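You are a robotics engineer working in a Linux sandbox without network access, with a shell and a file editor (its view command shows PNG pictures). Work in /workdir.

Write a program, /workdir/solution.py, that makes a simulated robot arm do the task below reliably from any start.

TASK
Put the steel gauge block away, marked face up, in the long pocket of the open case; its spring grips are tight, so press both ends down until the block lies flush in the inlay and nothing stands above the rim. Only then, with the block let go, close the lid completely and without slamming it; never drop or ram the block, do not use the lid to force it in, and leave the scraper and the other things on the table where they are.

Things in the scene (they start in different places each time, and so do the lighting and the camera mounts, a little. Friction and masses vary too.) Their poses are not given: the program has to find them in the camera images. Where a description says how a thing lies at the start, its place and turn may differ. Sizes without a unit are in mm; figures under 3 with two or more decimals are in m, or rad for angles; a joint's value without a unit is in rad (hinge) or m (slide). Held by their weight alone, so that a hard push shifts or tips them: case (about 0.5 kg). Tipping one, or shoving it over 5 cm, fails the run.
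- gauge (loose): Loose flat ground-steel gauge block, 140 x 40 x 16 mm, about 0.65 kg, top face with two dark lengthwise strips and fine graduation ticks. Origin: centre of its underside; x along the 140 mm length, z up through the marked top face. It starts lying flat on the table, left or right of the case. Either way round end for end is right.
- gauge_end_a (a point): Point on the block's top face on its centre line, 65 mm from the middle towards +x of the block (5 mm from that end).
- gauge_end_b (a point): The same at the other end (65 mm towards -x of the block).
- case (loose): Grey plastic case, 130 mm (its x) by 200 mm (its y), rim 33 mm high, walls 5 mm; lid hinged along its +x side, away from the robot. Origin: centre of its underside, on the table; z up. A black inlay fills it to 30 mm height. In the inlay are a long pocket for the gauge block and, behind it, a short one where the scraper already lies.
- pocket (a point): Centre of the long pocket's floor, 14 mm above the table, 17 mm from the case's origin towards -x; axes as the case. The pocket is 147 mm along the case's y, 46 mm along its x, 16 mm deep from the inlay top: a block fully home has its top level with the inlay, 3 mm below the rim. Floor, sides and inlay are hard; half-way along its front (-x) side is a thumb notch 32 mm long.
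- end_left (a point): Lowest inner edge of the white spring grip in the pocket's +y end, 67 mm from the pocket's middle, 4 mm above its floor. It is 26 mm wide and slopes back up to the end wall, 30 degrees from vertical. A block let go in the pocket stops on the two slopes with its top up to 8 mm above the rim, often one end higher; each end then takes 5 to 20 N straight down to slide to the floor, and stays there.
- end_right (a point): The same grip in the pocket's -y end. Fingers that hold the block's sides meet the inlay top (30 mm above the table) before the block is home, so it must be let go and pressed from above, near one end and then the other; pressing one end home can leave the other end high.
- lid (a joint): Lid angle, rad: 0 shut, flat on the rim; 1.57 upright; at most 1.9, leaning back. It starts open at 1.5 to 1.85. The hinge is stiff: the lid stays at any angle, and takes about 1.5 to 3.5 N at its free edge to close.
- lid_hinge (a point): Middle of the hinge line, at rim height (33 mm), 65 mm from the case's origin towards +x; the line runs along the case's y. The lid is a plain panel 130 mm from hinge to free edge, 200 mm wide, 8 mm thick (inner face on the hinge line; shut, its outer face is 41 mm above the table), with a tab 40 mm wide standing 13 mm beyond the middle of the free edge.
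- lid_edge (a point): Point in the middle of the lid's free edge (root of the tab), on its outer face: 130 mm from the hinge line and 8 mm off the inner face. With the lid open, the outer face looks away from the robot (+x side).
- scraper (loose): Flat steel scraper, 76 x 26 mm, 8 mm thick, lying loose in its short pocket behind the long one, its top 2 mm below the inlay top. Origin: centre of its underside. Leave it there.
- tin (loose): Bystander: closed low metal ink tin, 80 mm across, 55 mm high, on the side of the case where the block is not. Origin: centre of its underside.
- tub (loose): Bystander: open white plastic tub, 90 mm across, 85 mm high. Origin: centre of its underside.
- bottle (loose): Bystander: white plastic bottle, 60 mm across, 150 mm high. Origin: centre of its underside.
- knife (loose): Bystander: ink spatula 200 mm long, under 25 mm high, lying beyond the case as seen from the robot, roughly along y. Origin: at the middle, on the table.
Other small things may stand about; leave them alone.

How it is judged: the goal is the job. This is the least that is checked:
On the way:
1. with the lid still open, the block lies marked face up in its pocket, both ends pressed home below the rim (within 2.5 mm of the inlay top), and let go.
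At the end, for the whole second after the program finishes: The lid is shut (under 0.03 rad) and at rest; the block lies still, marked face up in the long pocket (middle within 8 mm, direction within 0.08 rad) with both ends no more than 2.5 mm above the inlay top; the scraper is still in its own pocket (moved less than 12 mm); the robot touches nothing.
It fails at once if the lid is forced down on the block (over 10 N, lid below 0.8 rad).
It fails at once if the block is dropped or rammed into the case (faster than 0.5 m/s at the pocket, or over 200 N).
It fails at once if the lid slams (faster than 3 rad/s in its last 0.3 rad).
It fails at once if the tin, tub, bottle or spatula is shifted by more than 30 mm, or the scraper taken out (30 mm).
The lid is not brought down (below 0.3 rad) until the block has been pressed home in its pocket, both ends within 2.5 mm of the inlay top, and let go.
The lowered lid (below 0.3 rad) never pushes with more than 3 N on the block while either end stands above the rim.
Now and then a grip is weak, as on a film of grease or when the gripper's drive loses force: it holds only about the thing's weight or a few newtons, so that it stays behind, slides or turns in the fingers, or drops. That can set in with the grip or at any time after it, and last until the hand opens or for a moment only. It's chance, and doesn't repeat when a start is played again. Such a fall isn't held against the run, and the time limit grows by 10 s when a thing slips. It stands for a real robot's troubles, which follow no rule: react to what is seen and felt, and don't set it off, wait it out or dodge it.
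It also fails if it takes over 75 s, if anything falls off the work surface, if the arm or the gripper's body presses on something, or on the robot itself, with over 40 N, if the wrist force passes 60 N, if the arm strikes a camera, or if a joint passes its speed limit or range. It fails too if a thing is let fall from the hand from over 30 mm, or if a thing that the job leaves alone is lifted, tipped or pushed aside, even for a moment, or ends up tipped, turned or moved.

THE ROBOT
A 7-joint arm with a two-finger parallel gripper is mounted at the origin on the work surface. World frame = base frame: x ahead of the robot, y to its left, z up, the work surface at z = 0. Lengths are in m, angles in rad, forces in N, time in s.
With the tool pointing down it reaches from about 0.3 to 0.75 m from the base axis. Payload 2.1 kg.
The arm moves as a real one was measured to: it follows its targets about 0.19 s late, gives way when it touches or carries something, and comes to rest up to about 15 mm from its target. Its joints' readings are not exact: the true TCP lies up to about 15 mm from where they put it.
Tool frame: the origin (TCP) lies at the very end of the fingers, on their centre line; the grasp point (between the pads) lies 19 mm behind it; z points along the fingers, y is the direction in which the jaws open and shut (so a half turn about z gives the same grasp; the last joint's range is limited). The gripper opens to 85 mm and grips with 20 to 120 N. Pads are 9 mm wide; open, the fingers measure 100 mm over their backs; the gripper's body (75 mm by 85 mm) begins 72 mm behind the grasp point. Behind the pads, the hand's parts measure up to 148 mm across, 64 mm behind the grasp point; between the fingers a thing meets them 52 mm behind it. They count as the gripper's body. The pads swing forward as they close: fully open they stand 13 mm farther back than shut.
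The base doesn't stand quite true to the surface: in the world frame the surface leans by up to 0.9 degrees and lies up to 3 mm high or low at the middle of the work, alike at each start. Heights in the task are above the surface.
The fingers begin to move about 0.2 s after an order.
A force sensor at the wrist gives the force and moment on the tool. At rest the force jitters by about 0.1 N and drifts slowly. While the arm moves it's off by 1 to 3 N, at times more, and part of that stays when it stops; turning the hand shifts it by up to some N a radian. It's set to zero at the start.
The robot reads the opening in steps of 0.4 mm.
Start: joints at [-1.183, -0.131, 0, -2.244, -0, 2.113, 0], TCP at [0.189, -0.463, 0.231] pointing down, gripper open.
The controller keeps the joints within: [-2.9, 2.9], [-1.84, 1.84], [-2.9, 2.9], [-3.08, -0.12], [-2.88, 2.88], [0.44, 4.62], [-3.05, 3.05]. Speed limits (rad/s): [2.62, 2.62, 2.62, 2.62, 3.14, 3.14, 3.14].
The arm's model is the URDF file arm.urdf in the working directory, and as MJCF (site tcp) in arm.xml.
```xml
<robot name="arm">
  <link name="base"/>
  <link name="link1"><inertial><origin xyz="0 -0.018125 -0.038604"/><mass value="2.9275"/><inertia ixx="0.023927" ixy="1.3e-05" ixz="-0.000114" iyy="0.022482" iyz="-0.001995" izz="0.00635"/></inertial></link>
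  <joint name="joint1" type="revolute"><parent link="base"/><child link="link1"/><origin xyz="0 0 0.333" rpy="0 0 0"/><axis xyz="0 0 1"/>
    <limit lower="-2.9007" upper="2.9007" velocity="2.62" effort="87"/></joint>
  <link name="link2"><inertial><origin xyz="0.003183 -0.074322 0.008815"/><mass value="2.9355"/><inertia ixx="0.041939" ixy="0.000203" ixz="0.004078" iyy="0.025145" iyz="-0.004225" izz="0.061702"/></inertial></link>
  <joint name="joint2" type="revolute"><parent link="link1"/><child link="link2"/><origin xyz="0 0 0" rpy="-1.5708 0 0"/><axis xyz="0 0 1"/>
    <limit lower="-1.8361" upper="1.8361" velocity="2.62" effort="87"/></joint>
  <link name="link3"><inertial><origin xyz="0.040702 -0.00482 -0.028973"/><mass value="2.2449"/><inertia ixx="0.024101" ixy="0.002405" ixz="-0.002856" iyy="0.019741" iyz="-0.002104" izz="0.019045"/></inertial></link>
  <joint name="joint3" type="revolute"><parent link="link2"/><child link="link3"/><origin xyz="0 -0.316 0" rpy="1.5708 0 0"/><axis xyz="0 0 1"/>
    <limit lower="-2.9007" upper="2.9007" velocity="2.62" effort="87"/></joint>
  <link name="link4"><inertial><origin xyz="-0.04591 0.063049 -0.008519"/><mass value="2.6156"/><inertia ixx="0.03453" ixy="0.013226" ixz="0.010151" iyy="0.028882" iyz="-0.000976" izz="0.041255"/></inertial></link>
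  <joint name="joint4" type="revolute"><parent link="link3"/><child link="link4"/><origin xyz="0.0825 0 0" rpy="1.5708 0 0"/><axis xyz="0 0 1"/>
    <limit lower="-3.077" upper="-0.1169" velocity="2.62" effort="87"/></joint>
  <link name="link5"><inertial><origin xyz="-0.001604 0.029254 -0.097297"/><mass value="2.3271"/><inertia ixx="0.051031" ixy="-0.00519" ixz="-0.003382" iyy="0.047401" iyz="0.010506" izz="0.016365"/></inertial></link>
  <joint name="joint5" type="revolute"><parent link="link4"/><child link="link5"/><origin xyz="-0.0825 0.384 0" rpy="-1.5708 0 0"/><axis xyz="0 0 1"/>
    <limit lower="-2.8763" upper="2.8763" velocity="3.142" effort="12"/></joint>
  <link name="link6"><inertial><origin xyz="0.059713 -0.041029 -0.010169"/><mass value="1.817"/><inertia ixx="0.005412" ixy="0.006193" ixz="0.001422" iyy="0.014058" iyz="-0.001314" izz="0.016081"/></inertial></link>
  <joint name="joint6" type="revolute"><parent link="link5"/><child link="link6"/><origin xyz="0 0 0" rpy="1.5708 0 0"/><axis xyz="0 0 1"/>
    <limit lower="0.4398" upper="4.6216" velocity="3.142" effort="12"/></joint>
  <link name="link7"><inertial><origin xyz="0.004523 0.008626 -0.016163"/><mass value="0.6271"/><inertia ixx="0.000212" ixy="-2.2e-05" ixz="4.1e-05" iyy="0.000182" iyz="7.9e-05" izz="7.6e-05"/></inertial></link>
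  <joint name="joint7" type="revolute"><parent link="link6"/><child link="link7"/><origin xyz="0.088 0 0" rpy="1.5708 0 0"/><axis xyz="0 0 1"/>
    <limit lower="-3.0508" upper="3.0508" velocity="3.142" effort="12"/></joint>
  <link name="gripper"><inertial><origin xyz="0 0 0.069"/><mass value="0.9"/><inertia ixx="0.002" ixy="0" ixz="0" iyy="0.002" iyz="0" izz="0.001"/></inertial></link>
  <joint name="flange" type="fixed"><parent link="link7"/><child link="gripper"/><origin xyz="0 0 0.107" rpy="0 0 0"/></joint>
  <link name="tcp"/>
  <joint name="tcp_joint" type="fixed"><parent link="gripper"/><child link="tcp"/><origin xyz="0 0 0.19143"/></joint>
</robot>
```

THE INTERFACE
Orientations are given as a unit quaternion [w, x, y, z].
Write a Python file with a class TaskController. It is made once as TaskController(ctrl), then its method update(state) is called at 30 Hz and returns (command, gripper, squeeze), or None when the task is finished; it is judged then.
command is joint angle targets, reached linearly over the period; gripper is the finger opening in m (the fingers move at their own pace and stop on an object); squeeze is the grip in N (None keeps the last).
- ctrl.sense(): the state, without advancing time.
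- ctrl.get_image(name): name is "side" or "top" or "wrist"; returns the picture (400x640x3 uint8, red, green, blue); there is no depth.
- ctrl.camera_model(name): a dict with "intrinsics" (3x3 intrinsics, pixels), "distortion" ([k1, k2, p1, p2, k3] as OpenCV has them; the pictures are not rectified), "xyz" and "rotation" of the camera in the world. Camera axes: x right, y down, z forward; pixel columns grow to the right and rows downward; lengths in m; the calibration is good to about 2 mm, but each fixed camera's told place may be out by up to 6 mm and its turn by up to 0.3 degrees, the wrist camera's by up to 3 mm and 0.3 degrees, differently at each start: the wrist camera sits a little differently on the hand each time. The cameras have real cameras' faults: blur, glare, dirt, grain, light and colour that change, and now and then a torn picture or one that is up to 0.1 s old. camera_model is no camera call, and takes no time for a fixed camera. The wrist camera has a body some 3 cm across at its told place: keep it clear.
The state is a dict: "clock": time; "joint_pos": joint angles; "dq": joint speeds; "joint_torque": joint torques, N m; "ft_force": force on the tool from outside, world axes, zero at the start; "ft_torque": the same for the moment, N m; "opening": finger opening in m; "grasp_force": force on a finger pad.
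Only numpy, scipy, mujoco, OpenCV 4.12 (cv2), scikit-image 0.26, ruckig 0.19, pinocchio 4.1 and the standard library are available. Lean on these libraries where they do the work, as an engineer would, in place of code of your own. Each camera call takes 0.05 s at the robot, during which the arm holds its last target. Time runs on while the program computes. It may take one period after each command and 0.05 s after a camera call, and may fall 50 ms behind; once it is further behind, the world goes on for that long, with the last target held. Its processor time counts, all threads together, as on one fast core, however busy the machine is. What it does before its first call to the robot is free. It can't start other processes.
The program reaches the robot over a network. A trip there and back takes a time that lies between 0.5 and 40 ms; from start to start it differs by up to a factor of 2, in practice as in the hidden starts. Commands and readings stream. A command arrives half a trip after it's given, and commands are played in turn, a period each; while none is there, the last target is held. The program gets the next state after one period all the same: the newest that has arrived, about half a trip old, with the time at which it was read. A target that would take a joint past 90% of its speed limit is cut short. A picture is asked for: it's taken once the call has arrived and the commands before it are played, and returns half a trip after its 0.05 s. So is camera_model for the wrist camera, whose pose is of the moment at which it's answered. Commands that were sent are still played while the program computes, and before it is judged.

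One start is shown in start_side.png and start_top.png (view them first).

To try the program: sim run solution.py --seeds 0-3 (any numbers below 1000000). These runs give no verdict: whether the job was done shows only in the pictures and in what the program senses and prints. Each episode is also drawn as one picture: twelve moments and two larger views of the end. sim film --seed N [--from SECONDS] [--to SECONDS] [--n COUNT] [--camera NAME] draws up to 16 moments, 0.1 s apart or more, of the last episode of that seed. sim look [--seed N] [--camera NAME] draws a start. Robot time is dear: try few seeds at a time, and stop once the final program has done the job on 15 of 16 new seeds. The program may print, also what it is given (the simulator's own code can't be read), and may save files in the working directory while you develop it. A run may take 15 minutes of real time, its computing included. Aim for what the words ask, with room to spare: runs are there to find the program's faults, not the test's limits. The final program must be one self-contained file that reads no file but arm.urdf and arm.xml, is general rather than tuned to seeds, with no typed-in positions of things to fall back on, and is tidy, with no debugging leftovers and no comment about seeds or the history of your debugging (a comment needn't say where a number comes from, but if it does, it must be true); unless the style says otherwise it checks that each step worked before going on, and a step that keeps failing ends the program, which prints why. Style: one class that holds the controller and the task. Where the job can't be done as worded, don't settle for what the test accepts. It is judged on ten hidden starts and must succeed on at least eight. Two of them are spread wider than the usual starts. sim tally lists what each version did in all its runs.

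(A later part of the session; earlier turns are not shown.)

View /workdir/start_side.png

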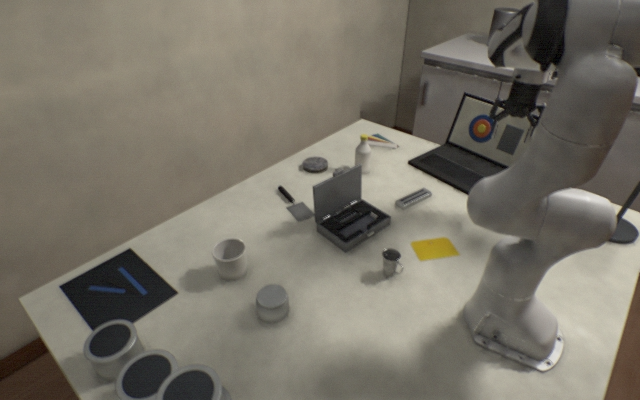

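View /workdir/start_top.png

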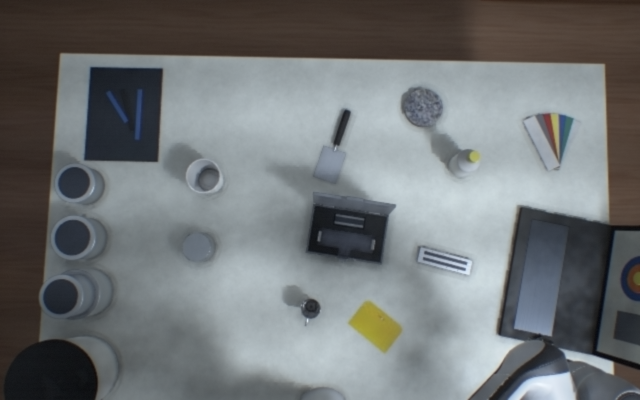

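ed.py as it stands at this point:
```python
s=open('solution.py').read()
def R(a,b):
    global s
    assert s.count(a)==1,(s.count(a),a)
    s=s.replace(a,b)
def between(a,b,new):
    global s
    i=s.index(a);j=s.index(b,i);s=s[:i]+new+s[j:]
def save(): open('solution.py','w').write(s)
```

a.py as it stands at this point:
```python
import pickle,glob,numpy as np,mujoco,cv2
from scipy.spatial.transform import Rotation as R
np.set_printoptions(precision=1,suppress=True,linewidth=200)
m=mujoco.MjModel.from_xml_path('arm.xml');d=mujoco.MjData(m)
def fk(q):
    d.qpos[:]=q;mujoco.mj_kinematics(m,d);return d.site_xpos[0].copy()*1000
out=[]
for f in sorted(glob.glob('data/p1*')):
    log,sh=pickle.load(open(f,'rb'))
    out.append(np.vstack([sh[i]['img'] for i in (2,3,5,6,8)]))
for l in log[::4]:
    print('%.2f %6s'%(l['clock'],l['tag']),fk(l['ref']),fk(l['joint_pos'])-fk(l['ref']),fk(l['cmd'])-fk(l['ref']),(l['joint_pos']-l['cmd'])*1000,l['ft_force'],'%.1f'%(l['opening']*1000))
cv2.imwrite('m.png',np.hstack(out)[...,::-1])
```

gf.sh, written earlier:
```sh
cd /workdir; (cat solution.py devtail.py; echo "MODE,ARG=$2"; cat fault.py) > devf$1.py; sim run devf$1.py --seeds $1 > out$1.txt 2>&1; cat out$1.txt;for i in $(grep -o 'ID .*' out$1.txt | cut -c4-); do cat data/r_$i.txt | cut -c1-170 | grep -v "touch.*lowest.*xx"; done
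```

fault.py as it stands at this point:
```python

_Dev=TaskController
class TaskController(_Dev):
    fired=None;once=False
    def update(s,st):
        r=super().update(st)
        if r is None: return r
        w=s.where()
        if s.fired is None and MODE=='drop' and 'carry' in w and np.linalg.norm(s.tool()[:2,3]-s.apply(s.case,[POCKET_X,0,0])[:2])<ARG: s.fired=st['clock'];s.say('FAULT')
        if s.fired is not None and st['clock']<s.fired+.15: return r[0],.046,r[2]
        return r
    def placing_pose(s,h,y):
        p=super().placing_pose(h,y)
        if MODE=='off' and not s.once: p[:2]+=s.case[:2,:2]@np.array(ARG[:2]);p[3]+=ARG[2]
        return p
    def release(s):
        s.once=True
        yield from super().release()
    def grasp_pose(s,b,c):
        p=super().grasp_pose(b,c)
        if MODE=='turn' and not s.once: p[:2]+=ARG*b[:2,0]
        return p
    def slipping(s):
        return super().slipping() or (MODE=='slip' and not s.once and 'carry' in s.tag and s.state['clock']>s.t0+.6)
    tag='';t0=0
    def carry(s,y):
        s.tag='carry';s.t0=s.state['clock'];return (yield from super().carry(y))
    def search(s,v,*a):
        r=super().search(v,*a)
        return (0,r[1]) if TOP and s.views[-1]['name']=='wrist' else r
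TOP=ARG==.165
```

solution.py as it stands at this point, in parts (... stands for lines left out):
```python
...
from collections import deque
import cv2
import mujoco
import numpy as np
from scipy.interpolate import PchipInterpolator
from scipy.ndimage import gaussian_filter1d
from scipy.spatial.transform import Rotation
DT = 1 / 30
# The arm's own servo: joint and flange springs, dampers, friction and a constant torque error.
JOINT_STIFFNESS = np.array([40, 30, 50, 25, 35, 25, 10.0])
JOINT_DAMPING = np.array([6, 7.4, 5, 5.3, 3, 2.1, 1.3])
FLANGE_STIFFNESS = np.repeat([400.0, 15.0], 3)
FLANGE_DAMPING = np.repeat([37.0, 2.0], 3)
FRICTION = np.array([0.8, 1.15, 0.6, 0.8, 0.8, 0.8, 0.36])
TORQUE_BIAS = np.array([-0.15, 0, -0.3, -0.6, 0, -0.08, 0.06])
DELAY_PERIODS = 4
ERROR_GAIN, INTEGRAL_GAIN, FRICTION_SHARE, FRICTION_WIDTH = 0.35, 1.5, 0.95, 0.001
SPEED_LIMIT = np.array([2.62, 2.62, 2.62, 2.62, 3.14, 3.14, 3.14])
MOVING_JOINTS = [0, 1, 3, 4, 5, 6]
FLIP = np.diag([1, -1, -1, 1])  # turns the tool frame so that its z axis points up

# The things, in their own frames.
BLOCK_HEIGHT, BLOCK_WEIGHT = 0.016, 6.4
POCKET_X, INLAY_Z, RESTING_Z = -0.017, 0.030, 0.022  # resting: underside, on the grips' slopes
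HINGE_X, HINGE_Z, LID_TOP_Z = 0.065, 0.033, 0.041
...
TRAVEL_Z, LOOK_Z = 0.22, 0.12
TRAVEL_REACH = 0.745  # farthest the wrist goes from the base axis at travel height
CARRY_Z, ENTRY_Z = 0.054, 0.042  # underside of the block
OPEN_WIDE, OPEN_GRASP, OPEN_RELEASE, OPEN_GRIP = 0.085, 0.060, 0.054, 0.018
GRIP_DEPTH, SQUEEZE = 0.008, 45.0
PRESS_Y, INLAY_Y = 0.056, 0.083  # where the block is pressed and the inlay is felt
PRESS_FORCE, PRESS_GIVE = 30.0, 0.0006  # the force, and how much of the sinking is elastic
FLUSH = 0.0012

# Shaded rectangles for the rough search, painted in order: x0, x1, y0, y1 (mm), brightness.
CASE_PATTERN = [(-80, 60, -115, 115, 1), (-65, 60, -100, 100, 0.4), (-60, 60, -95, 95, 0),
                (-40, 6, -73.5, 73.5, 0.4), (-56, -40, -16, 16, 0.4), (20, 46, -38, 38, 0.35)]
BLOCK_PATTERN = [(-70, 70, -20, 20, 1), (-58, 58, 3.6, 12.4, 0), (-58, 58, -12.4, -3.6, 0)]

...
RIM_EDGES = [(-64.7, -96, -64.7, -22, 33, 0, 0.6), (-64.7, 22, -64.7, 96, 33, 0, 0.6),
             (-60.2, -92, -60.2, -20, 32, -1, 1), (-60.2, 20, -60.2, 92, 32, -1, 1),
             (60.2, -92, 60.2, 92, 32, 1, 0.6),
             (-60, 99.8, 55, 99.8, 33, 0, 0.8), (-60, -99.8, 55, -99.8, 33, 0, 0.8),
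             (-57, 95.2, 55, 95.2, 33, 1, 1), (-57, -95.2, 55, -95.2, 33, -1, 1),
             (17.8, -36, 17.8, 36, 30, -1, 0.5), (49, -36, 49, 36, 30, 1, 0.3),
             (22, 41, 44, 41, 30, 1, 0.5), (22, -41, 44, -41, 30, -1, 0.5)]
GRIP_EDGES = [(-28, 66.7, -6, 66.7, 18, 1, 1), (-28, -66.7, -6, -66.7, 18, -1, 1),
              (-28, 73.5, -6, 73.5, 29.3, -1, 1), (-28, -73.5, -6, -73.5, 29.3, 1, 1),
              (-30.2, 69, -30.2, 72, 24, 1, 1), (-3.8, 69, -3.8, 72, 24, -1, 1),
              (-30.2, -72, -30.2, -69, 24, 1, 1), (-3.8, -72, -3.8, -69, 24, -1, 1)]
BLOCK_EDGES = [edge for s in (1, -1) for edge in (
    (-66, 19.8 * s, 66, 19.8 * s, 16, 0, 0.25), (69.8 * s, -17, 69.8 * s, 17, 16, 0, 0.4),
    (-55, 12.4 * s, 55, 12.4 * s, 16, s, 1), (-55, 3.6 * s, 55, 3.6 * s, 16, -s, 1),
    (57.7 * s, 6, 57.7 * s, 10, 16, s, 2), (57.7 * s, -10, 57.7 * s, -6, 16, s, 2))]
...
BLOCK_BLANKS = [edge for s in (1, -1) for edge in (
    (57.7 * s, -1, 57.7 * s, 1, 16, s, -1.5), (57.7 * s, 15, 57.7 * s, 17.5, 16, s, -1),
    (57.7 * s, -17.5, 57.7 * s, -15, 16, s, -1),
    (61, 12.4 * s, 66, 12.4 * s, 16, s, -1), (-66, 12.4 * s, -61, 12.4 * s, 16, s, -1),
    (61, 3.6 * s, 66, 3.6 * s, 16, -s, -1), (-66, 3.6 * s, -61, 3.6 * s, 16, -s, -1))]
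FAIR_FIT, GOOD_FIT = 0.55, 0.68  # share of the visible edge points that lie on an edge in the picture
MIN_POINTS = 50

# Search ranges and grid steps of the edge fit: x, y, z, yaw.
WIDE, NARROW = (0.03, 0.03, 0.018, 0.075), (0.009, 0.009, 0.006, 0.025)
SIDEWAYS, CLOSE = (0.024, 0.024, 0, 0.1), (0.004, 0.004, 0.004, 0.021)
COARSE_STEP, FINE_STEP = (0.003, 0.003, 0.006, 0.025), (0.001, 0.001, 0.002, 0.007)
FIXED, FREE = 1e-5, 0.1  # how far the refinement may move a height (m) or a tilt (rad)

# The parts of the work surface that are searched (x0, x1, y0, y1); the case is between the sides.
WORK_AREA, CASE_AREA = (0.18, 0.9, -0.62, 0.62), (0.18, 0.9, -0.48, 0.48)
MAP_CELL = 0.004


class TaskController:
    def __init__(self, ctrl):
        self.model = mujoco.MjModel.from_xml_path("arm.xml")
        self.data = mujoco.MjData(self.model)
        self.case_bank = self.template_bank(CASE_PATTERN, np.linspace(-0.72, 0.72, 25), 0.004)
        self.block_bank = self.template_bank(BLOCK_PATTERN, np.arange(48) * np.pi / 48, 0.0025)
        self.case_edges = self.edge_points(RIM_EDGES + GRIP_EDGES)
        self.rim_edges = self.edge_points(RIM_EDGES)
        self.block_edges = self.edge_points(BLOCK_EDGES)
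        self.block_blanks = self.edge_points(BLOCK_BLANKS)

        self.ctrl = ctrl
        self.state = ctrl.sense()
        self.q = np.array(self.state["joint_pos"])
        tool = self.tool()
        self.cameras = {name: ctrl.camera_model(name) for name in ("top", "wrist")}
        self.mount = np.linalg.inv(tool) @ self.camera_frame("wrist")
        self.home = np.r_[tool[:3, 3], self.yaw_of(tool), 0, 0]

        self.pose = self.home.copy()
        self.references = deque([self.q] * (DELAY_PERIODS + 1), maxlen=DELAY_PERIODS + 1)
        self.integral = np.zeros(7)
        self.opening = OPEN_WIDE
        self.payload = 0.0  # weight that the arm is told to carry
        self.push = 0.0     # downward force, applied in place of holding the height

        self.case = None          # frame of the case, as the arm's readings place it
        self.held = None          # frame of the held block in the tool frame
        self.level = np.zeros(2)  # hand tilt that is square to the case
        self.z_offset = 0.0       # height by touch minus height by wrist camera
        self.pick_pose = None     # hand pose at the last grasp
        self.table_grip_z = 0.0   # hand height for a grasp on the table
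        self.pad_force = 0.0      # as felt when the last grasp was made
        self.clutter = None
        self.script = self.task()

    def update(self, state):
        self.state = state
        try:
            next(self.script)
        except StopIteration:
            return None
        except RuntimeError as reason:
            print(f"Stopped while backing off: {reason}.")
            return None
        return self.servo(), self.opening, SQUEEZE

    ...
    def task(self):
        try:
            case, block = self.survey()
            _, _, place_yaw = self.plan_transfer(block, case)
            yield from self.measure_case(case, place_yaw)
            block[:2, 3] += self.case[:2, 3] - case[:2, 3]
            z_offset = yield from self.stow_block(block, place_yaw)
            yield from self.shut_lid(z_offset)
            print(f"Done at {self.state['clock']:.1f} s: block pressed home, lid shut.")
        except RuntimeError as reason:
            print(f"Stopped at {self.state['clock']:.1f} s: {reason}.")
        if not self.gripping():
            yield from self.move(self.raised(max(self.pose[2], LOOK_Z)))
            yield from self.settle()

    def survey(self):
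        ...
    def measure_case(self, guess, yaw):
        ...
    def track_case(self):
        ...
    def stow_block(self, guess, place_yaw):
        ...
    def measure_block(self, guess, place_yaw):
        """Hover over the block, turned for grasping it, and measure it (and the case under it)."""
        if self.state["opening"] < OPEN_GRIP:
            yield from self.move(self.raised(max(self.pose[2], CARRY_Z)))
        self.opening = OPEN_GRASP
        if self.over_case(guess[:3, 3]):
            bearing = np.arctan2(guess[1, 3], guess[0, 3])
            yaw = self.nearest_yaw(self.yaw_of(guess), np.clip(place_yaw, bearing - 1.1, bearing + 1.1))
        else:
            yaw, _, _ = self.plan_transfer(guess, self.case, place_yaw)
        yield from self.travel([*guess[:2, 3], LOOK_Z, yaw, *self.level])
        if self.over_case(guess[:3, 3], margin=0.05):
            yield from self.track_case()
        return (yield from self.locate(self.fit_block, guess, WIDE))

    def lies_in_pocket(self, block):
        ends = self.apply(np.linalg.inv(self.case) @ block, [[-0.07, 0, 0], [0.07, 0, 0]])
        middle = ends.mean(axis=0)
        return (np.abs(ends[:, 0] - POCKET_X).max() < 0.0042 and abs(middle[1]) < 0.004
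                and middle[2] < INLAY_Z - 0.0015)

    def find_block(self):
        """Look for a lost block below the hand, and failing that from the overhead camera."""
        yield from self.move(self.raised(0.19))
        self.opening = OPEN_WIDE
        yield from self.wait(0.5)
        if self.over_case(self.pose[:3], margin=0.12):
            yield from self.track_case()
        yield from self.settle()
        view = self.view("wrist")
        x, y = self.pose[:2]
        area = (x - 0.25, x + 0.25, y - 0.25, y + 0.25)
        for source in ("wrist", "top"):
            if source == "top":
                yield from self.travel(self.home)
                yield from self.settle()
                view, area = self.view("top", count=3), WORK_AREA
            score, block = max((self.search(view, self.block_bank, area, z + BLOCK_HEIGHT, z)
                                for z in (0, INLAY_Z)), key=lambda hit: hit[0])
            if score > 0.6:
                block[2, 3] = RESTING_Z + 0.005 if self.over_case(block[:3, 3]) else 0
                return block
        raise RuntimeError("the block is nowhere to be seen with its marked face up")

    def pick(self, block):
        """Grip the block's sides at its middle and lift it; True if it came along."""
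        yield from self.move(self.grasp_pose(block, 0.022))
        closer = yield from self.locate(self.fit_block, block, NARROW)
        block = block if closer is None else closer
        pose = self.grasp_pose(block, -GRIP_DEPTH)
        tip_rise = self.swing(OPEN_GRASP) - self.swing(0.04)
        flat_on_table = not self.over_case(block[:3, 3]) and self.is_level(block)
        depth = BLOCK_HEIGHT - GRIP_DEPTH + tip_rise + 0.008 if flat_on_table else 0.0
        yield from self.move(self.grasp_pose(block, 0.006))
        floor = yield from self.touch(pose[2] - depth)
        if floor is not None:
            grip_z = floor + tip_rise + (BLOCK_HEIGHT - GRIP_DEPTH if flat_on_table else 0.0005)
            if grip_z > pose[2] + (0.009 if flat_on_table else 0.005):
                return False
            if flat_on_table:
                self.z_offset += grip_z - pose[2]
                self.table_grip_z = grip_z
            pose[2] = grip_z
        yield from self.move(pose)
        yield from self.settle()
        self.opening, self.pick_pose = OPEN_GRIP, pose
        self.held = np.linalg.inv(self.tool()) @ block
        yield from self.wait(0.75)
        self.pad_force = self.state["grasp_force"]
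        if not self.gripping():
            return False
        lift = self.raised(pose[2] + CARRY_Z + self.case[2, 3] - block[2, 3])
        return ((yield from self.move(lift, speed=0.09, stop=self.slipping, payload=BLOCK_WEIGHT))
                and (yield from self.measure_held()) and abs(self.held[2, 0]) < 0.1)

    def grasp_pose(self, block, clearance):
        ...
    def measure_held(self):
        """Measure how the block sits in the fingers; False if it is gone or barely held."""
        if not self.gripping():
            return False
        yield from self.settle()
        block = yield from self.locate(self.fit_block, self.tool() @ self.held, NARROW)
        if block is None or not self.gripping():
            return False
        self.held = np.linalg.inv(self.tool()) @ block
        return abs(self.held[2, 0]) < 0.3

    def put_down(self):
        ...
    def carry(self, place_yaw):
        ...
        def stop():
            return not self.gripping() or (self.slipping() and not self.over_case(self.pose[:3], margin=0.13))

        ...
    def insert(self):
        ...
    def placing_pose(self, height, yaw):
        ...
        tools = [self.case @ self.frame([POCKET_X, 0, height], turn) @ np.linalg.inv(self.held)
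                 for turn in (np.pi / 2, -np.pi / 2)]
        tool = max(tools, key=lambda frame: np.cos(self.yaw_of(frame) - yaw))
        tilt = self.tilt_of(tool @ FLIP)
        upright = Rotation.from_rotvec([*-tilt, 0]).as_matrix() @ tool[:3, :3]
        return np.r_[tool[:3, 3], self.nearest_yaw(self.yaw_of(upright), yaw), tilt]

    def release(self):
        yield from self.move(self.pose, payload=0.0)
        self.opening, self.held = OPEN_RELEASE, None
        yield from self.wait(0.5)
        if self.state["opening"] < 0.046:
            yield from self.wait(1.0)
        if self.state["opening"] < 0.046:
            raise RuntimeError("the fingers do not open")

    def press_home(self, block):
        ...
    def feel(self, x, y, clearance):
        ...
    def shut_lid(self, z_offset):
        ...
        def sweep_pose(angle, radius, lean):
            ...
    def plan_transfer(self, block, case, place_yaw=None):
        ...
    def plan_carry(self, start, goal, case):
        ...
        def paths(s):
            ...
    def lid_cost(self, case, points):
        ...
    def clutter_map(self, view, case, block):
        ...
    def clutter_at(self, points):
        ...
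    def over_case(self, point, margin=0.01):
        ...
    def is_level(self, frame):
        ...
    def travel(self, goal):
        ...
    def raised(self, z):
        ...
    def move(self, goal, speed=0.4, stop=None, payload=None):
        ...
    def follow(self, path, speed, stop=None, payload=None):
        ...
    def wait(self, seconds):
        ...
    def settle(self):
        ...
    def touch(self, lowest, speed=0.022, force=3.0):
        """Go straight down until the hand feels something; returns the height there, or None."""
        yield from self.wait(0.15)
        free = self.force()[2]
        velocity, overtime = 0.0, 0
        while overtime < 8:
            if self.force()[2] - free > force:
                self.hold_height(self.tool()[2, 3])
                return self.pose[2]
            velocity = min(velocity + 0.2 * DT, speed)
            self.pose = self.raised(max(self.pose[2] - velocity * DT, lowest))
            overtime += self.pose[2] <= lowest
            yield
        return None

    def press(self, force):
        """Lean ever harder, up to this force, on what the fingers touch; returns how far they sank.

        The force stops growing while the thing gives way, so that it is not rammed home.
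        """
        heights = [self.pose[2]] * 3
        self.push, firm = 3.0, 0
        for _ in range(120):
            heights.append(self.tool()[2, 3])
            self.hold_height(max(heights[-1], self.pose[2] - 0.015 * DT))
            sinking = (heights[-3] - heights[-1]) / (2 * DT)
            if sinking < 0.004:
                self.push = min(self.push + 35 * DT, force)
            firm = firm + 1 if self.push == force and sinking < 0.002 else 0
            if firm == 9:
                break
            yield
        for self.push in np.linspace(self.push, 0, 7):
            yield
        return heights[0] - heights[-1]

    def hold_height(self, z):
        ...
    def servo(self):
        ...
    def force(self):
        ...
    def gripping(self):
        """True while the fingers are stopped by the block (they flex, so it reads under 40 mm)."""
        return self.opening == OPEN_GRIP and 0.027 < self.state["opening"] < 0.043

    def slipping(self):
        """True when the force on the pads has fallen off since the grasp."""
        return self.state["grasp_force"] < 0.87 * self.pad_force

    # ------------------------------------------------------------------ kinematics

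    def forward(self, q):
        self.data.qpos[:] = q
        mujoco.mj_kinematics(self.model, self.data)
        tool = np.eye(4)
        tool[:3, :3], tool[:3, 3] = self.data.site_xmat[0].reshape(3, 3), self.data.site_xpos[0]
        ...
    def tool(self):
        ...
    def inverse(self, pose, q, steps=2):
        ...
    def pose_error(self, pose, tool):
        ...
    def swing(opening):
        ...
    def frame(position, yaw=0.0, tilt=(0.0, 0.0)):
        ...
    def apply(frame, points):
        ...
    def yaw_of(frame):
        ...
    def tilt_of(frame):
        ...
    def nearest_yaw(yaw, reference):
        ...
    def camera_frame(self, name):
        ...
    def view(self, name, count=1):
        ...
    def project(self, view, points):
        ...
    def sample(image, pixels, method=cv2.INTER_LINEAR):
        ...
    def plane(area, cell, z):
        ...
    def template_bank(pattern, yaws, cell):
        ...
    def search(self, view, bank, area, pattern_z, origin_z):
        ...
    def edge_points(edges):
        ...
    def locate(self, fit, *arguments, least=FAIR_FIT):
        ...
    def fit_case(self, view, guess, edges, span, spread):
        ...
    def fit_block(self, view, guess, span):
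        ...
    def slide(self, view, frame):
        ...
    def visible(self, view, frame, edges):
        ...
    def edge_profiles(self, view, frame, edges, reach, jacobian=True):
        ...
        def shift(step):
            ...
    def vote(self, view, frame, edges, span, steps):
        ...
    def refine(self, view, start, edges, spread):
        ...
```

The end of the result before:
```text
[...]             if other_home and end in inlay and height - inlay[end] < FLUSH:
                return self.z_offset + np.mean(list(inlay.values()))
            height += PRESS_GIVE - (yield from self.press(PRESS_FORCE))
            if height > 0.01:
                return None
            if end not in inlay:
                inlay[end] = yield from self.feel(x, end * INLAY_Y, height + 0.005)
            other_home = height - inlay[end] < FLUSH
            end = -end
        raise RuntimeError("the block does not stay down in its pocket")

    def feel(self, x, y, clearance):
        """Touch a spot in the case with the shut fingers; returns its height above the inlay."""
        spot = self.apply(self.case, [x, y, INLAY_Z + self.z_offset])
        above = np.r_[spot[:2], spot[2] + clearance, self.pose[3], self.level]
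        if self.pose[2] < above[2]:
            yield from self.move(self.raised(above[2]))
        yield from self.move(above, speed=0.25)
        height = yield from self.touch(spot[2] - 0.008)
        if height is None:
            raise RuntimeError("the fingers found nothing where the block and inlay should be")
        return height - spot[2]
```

```bash
cd /workdir; python - <<'E'
from ed import *
R('''        velocity, overtime = 0.0, 0
''','''        lowest, velocity, overtime = min(lowest, self.pose[2]), 0.0, 0
''')
R('''        self.state = state
        try:''','''        self.state = state
        self.slipped = self.slipped or state["grasp_force"] < 0.87 * self.pad_force
        try:''')
between("    def slipping","    # ------------------------------------------------------------------ kinematics","")
R("        self.clutter = None\n","        self.slipped = False      # the pad force has fallen off since the block was last seen\n        self.clutter = None       # map of where other things stand\n")
R('''        self.pad_force = self.state["grasp_force"]
        if not self.gripping():
''','''        self.pad_force, self.slipped = max(self.state["grasp_force"], SQUEEZE), False
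        yield
        if self.slipped or not self.gripping():
''')
R("stop=self.slipping,","stop=lambda: self.slipped,")
R("(self.slipping() and not","(self.slipped and not")
R('''        if block is None or not self.gripping():
            return False
        self.held = np.linalg.inv(self.tool()) @ block
        return abs(self.held[2, 0]) < 0.3''','''        if block is not None:
            self.held, self.slipped = np.linalg.inv(self.tool()) @ block, False
        return self.gripping() and not self.slipped and abs(self.held[2, 0]) < 0.3''')
between("        yield from self.travel([*guess[:2, 3], LOOK_Z, yaw, *self.level])","    def lies_in",'''        for shift in (0.0, 0.035):  # a second viewpoint moves the glare
            x, y, _ = self.apply(self.frame(guess[:3, 3], yaw), [shift, 0, 0])
            yield from self.travel([x, y, LOOK_Z, yaw, *self.level])
            if self.over_case(guess[:3, 3], margin=0.05):
                yield from self.track_case()
            block = yield from self.locate(self.fit_block, guess, WIDE)
            if block is not None:
                return block
        return None

''')
R('''        for self.push in np.linspace(self.push, 0, 7):
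            yield
''','''        for push in np.linspace(self.push, 0, 7):
            self.push = push
            yield
''')
R("# The parts of the work surface that are searched (x0, x1, y0, y1); the case is between the sides.","# The parts of the work surface that are searched, as x0, x1, y0, y1.")
R('''DELAY_PERIODS = 4
ERROR_GAIN''','''DELAY_PERIODS = 4  # from a reference to the reading that shows its effect

# The outer loop that is closed around it.
ERROR_GAIN''')
R('''0.95, 0.001
SPEED''','''0.95, 0.001

SPEED''')
R("FLUSH = 0.0012","FLUSH = 0.0012  # most that an end may stand above the inlay, as felt")
R('''        yield from self.settle()
        block = yield from self.locate(self.fit_block, self.tool()''','''        yield from self.settle()
        block = yield from self.locate(self.fit_block, self.tool()''')
R('''    def release(self):
''','''    def release(self):
        """Hand the block's weight over to what it rests on, then open the fingers."""
''')
R('''    def lies_in_pocket(self, block):
''','''    def lies_in_pocket(self, block):
        """True if the block is between the pocket's walls and has sunk below the inlay's top."""
''')
save()
s=open('fault.py').read()
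i=s.index("    def slipping");j=s.index("    tag=")
s=s[:i]+s[j:]
s=s.replace("        w=s.where()\n","        w=s.where()\n        if MODE=='slip' and s.fired is None and 'carry' in w and st['clock']>s.t0+.6: s.fired=-9;s.slipped=True;s.say('FAULT')\n        if MODE=='bad' and s.fired is None and 'insert' in w: s.fired=-9;s.bad=True\n")
s=s.replace("    tag=","    bad=False\n    def measure_held(s):\n        r=yield from super().measure_held()\n        if s.bad: s.bad=False;s.say('FAULT');return False\n        return r\n    tag=")
open('fault.py','w').write(s)
E
bash gf.sh 15 "'slip',0" > o1 & bash gf.sh 16 "'bad',0" >o2 & bash gf.sh 17 "'drop',.2" >o3 & wait; grep -hv "feel\|press sank" o1 o2 o3 | cut -c1-130
```

```text
seed 15: ran (40.57 s, 1.39 s of it while the program computed)
  peaks (forces smoothed over 0.04 s; joint_speed as a share of its limit): {'wrist_N': 33.42, 'joint_speed': 0.66}
  printed:
    Done at 38.4 s: block pressed home, lid shut.
    ID 4252_58
seed 15 drawn, picture: /workdir/pics/film_24_15.png
1 run
0.2 search 0.81 [520. 140.   0.] -0.240
0.2 search 0.90 [372.5 275.    0. ] 1.505
4.4 fit case 0.87 [542.4 127.8   4.6] -276 [ -5.6 -29.9] 
7.3 fit block 0.99 [383.9 269.1   2.7] 1506 [ -5.6 -29.9] 
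8.3 fit block 0.97 [381.3 270.9   3.7] 1508 [ -5.6 -29.9] 
10.0 touch 0.0 lowest -9.3 zoff 0.0 [-4.1 -4.1 13.7]
12.7 fit block 0.95 [379.7 270.9  57.5] 1510 [ -6.3 -30. ]  inhand [-0.2 -1.7 -8.6] 2 [-0.  0.]
13.3 FAULT
14.5 fit block 1.00 [524.3 133.1  58. ] 1297 [ -5.7 -30.2]  incase [-17.2   0.4  53.9] 2 [ 0.  -0.4] inhand [-0.3 -1.7 -8.5] 3 [-0
14.7 fit rim 0.79 [540.8 128.9   4.5] -277 [ -5.6 -29.9] 
15.4 fit block 1.00 [522.8 133.4  45.7] 1294 [ -5.7 -28. ]  incase [-17.3  -0.4  41.7] 0 [-0.6  1.7] inhand [-0.3 -1.7 -8.5] 3 [-0
15.6 fit rim 0.79 [540.6 129.2   4.5] -274 [ -5.6 -29.9] 
17.3 touch 33.3 lowest 25.6 zoff 1.4 [-1.6 -0.4 -0.5]
19.3 fit rim 0.83 [542.2 127.6   4.6] -275 [ -5.6 -29.9] 
19.4 fit block 1.00 [525.  132.   24.2] 1292 [ -5.6 -29.9]  incase [-17.2  -0.5  20.2] -3 [-0.  0.]
21.2 touch 41.7 lowest 27.5 zoff 1.4 [-1.1 -0.8  3.5]
24.2 touch 33.8 lowest 27.6 zoff 1.4 [-4.3 -2.4 14.3]
26.6 touch 39.0 lowest 27.2 zoff 1.4 [-0.5 -0.5  3.3]
29.3 touch 31.9 lowest 27.2 zoff 1.4 [-6.  -1.2 18.3]
31.4 touch 33.4 lowest 27.5 zoff 1.4 [-3.9 -2.  16.2]
38.4 touch 43.9 lowest 37.1 zoff 1.4 [-3.1 -1.1 10.9]
seed 16: ran (68.98 s, 3.21 s of it while the program computed)
  peaks (forces smoothed over 0.04 s; joint_speed as a share of its limit): {'wrist_N': 32.48, 'joint_speed': 0.54}
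  printed:
    The block is lost or badly held at 11.3 s; trying again.
    The block is lost or badly held at 23.6 s; trying again.
    Done at 66.8 s: block pressed home, lid shut.
    ID 4287_-208
seed 16 drawn, picture: /workdir/pics/film_23_16.png
1 run
0.2 search 0.81 [ 576. -132.    0.] -0.060
0.2 search 0.88 [537.5 400.    0. ] 2.683
3.7 fit case 0.94 [ 587.9 -140.9    1.3] -98 [ -8.4 -13.7] 
7.3 fit block 0.98 [554.4 402.4   5.1] 2665 [ -8.4 -13.7] 
8.3 fit block 0.96 [551.6 403.4   6. ] 2667 [ -8.4 -13.7] 
10.1 touch 1.8 lowest -7.0 zoff 0.0 [-2.  -1.1  9.9]
11.7 touch None lowest 21.4 zoff 0.8 [ 0.5  0.5 -0.2]
12.4 touch None lowest 7.4 zoff 0.8 [-0.2 -0.7  1.6]
14.5 fit block 0.97 [554.4 403.3   5.2] 2665 [ -8.4 -13.7] 
15.5 fit block 0.97 [551.4 404.2   6. ] 2668 [ -8.4 -13.7] 
17.3 touch 1.8 lowest -6.2 zoff 0.8 [-1.6 -0.8  8.1]
19.8 fit block 0.97 [550.8 405.2  55.9] 2667 [ -8.5 -15.3]  inhand [-1.4  0.7 -7.2] 1 [ 0. -0.]
23.6 fit block 0.73 [ 570.4 -138.9   53.5] 1482 [ -9.  -14.4]  incase [-16.9  -0.1  52.5] 10 [-0.5 -0.8] inhand [-1.2  0.8 -8.8] 1
23.6 FAULT
30.0 touch None lowest 21.4 zoff 0.8 [ 0.7  0.1 -5.6]
30.7 touch 13.8 lowest 7.4 zoff 0.8 [-2.9 -2.1 12.3]
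32.8 fit block 0.98 [554.5 404.1   5.2] 2667 [ -8.4 -13.7] 
33.7 fit block 0.97 [551.5 405.    6. ] 2669 [ -8.4 -13.7] 
35.5 touch 1.8 lowest -6.2 zoff 0.8 [-1.2 -0.7  7.7]
38.0 fit block 0.96 [551.  406.   55.8] 2669 [ -8.6 -15.4]  inhand [-1.3  0.6 -7.3] 1 [ 0. -0.]
41.8 fit block 0.70 [ 570.4 -138.9   54. ] 1481 [ -9.3 -14.4]  incase [-16.8  -0.1  53. ] 9 [-0.8 -0.8] inhand [-1.2  0.8 -8.4] 10
42.3 fit rim 0.84 [ 587.3 -138.9    1.2] -96 [ -8.4 -13.7] 
43.0 fit block 0.64 [ 569.3 -137.3   41.7] 1478 [ -8.5 -12.1]  incase [-17.4  -0.4  40.7] 3 [-0.2  1.6] inhand [-1.1  0.8 -9.3] 12
43.6 fit rim 0.79 [ 587.1 -138.5    1.2] -95 [ -8.4 -13.7] 
45.4 touch 30.1 lowest 23.2 zoff 0.9 [-1.5  0.6 -0.6]
47.5 fit rim 0.83 [ 588.  -141.     1.3] -98 [ -8.4 -13.7] 
47.6 fit block 0.81 [ 570.8 -139.9   20. ] 1471 [ -8.4 -13.7]  incase [-16.9  -0.8  18.9] -2 [0. 0.]
49.7 touch 37.6 lowest 23.5 zoff 0.9 [-1.3  0.1  2.9]
52.5 touch 30.7 lowest 23.3 zoff 0.9 [-4.9  0.8  5.6]
54.8 touch 37.5 lowest 24.3 zoff 0.9 [-0.8 -0.1  3.2]
57.7 touch 29.1 lowest 24.5 zoff 0.9 [-4.5  1.7 12.5]
59.7 touch 30.3 lowest 23.5 zoff 0.9 [-4.7  0.9 14.2]
66.8 touch 40.8 lowest 34.5 zoff 0.9 [-3.8  0.9 12.1]
seed 17: ran (50.88 s, 2.12 s of it while the program computed)
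  peaks (forces smoothed over 0.04 s; joint_speed as a share of its limit): {'wrist_N': 32.83, 'joint_speed': 0.64}
  printed:
    The block is lost or badly held at 13.3 s; trying again.
    Done at 48.7 s: block pressed home, lid shut.
    ID 4557_138
seed 17 drawn, picture: /workdir/pics/film_25_17.png
1 run
0.2 search 0.90 [548.   0.   0.] -0.060
0.2 search 0.87 [470. 225.   0.] 0.785
3.9 fit case 0.92 [563.9 -14.2   2.3] -83 [ -3.  -15.4] 
6.9 fit block 0.94 [485.9 213.6   4.2] 793 [ -3.  -15.4] 
7.9 fit block 0.94 [483.4 214.7   4.8] 794 [ -3.  -15.4] 
9.8 touch -1.2 lowest -8.3 zoff 0.0 [-5.2 -3.  13.4]
12.3 fit block 0.96 [482.3 214.2  55.5] 796 [ -4.7 -16.1]  inhand [-0.5  0.8 -6.2] 1 [0. 0.]
12.8 FAULT
15.6 fit rim 0.80 [565.1 -15.4   2.3] -85 [ -3.  -15.4] 
15.8 search 0.68 [446.8  57.4   0. ] 1.505
15.8 search 0.57 [446.8  27.4  30. ] 1.505
18.6 fit block 0.96 [447.1  61.3   1.6] 1537 [ -3.  -15.4] 
19.6 fit block 0.90 [445.7  63.2   3.1] 1540 [ -3.  -15.4] 
21.4 touch -3.1 lowest -10.9 zoff -0.9 [-8.4 -2.  18. ]
24.1 fit block 0.98 [444.7  63.4  54.9] 1541 [ -4.1 -14.9]  inhand [ 0.5  0.9 -6.3] 0 [-0.  0.]
25.5 fit block 0.96 [547.1 -13.4  55.4] 1486 [ -3.3 -14.4]  incase [-17.3   0.4  53.3] -0 [-0.4  1. ] inhand [ 0.7  0.9 -6.6] -0 [
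25.7 fit rim 0.84 [563.3 -13.3   2.3] -82 [ -3.  -15.4] 
26.3 fit block 0.97 [545.3 -11.9  43.6] 1488 [ -3.1 -14. ]  incase [-17.4  -0.2  41.6] -0 [-0.3  1.4] inhand [ 0.7  0.9 -6.6] -1 [
26.5 fit rim 0.89 [563.  -12.9   2.3] -79 [ -3.  -15.4] 
28.2 touch 31.1 lowest 21.6 zoff -1.2 [-1.4 -0.8 -1.7]
30.2 fit rim 0.91 [563.8 -15.    2.3] -83 [ -3.  -15.4] 
30.3 fit block 1.00 [546.8 -13.2  22.7] 1492 [ -3.  -15.4]  incase [-16.8   0.3  20.7] 5 [ 0. -0.]
31.9 touch 39.6 lowest 22.7 zoff -1.2 [-0.8 -0.7  3.2]
34.7 touch 32.0 lowest 22.7 zoff -1.2 [-4.7 -1.5  9.6]
36.9 touch 38.2 lowest 22.9 zoff -1.2 [-0.8 -0.7  4.4]
39.7 touch 30.3 lowest 23.0 zoff -1.2 [-5.1  0.6 16.2]
41.6 touch 31.8 lowest 22.7 zoff -1.2 [-0.7 -0.4  3.7]
48.7 touch 42.1 lowest 35.8 zoff -1.2 [-4.2 -0.6 12.8]
```

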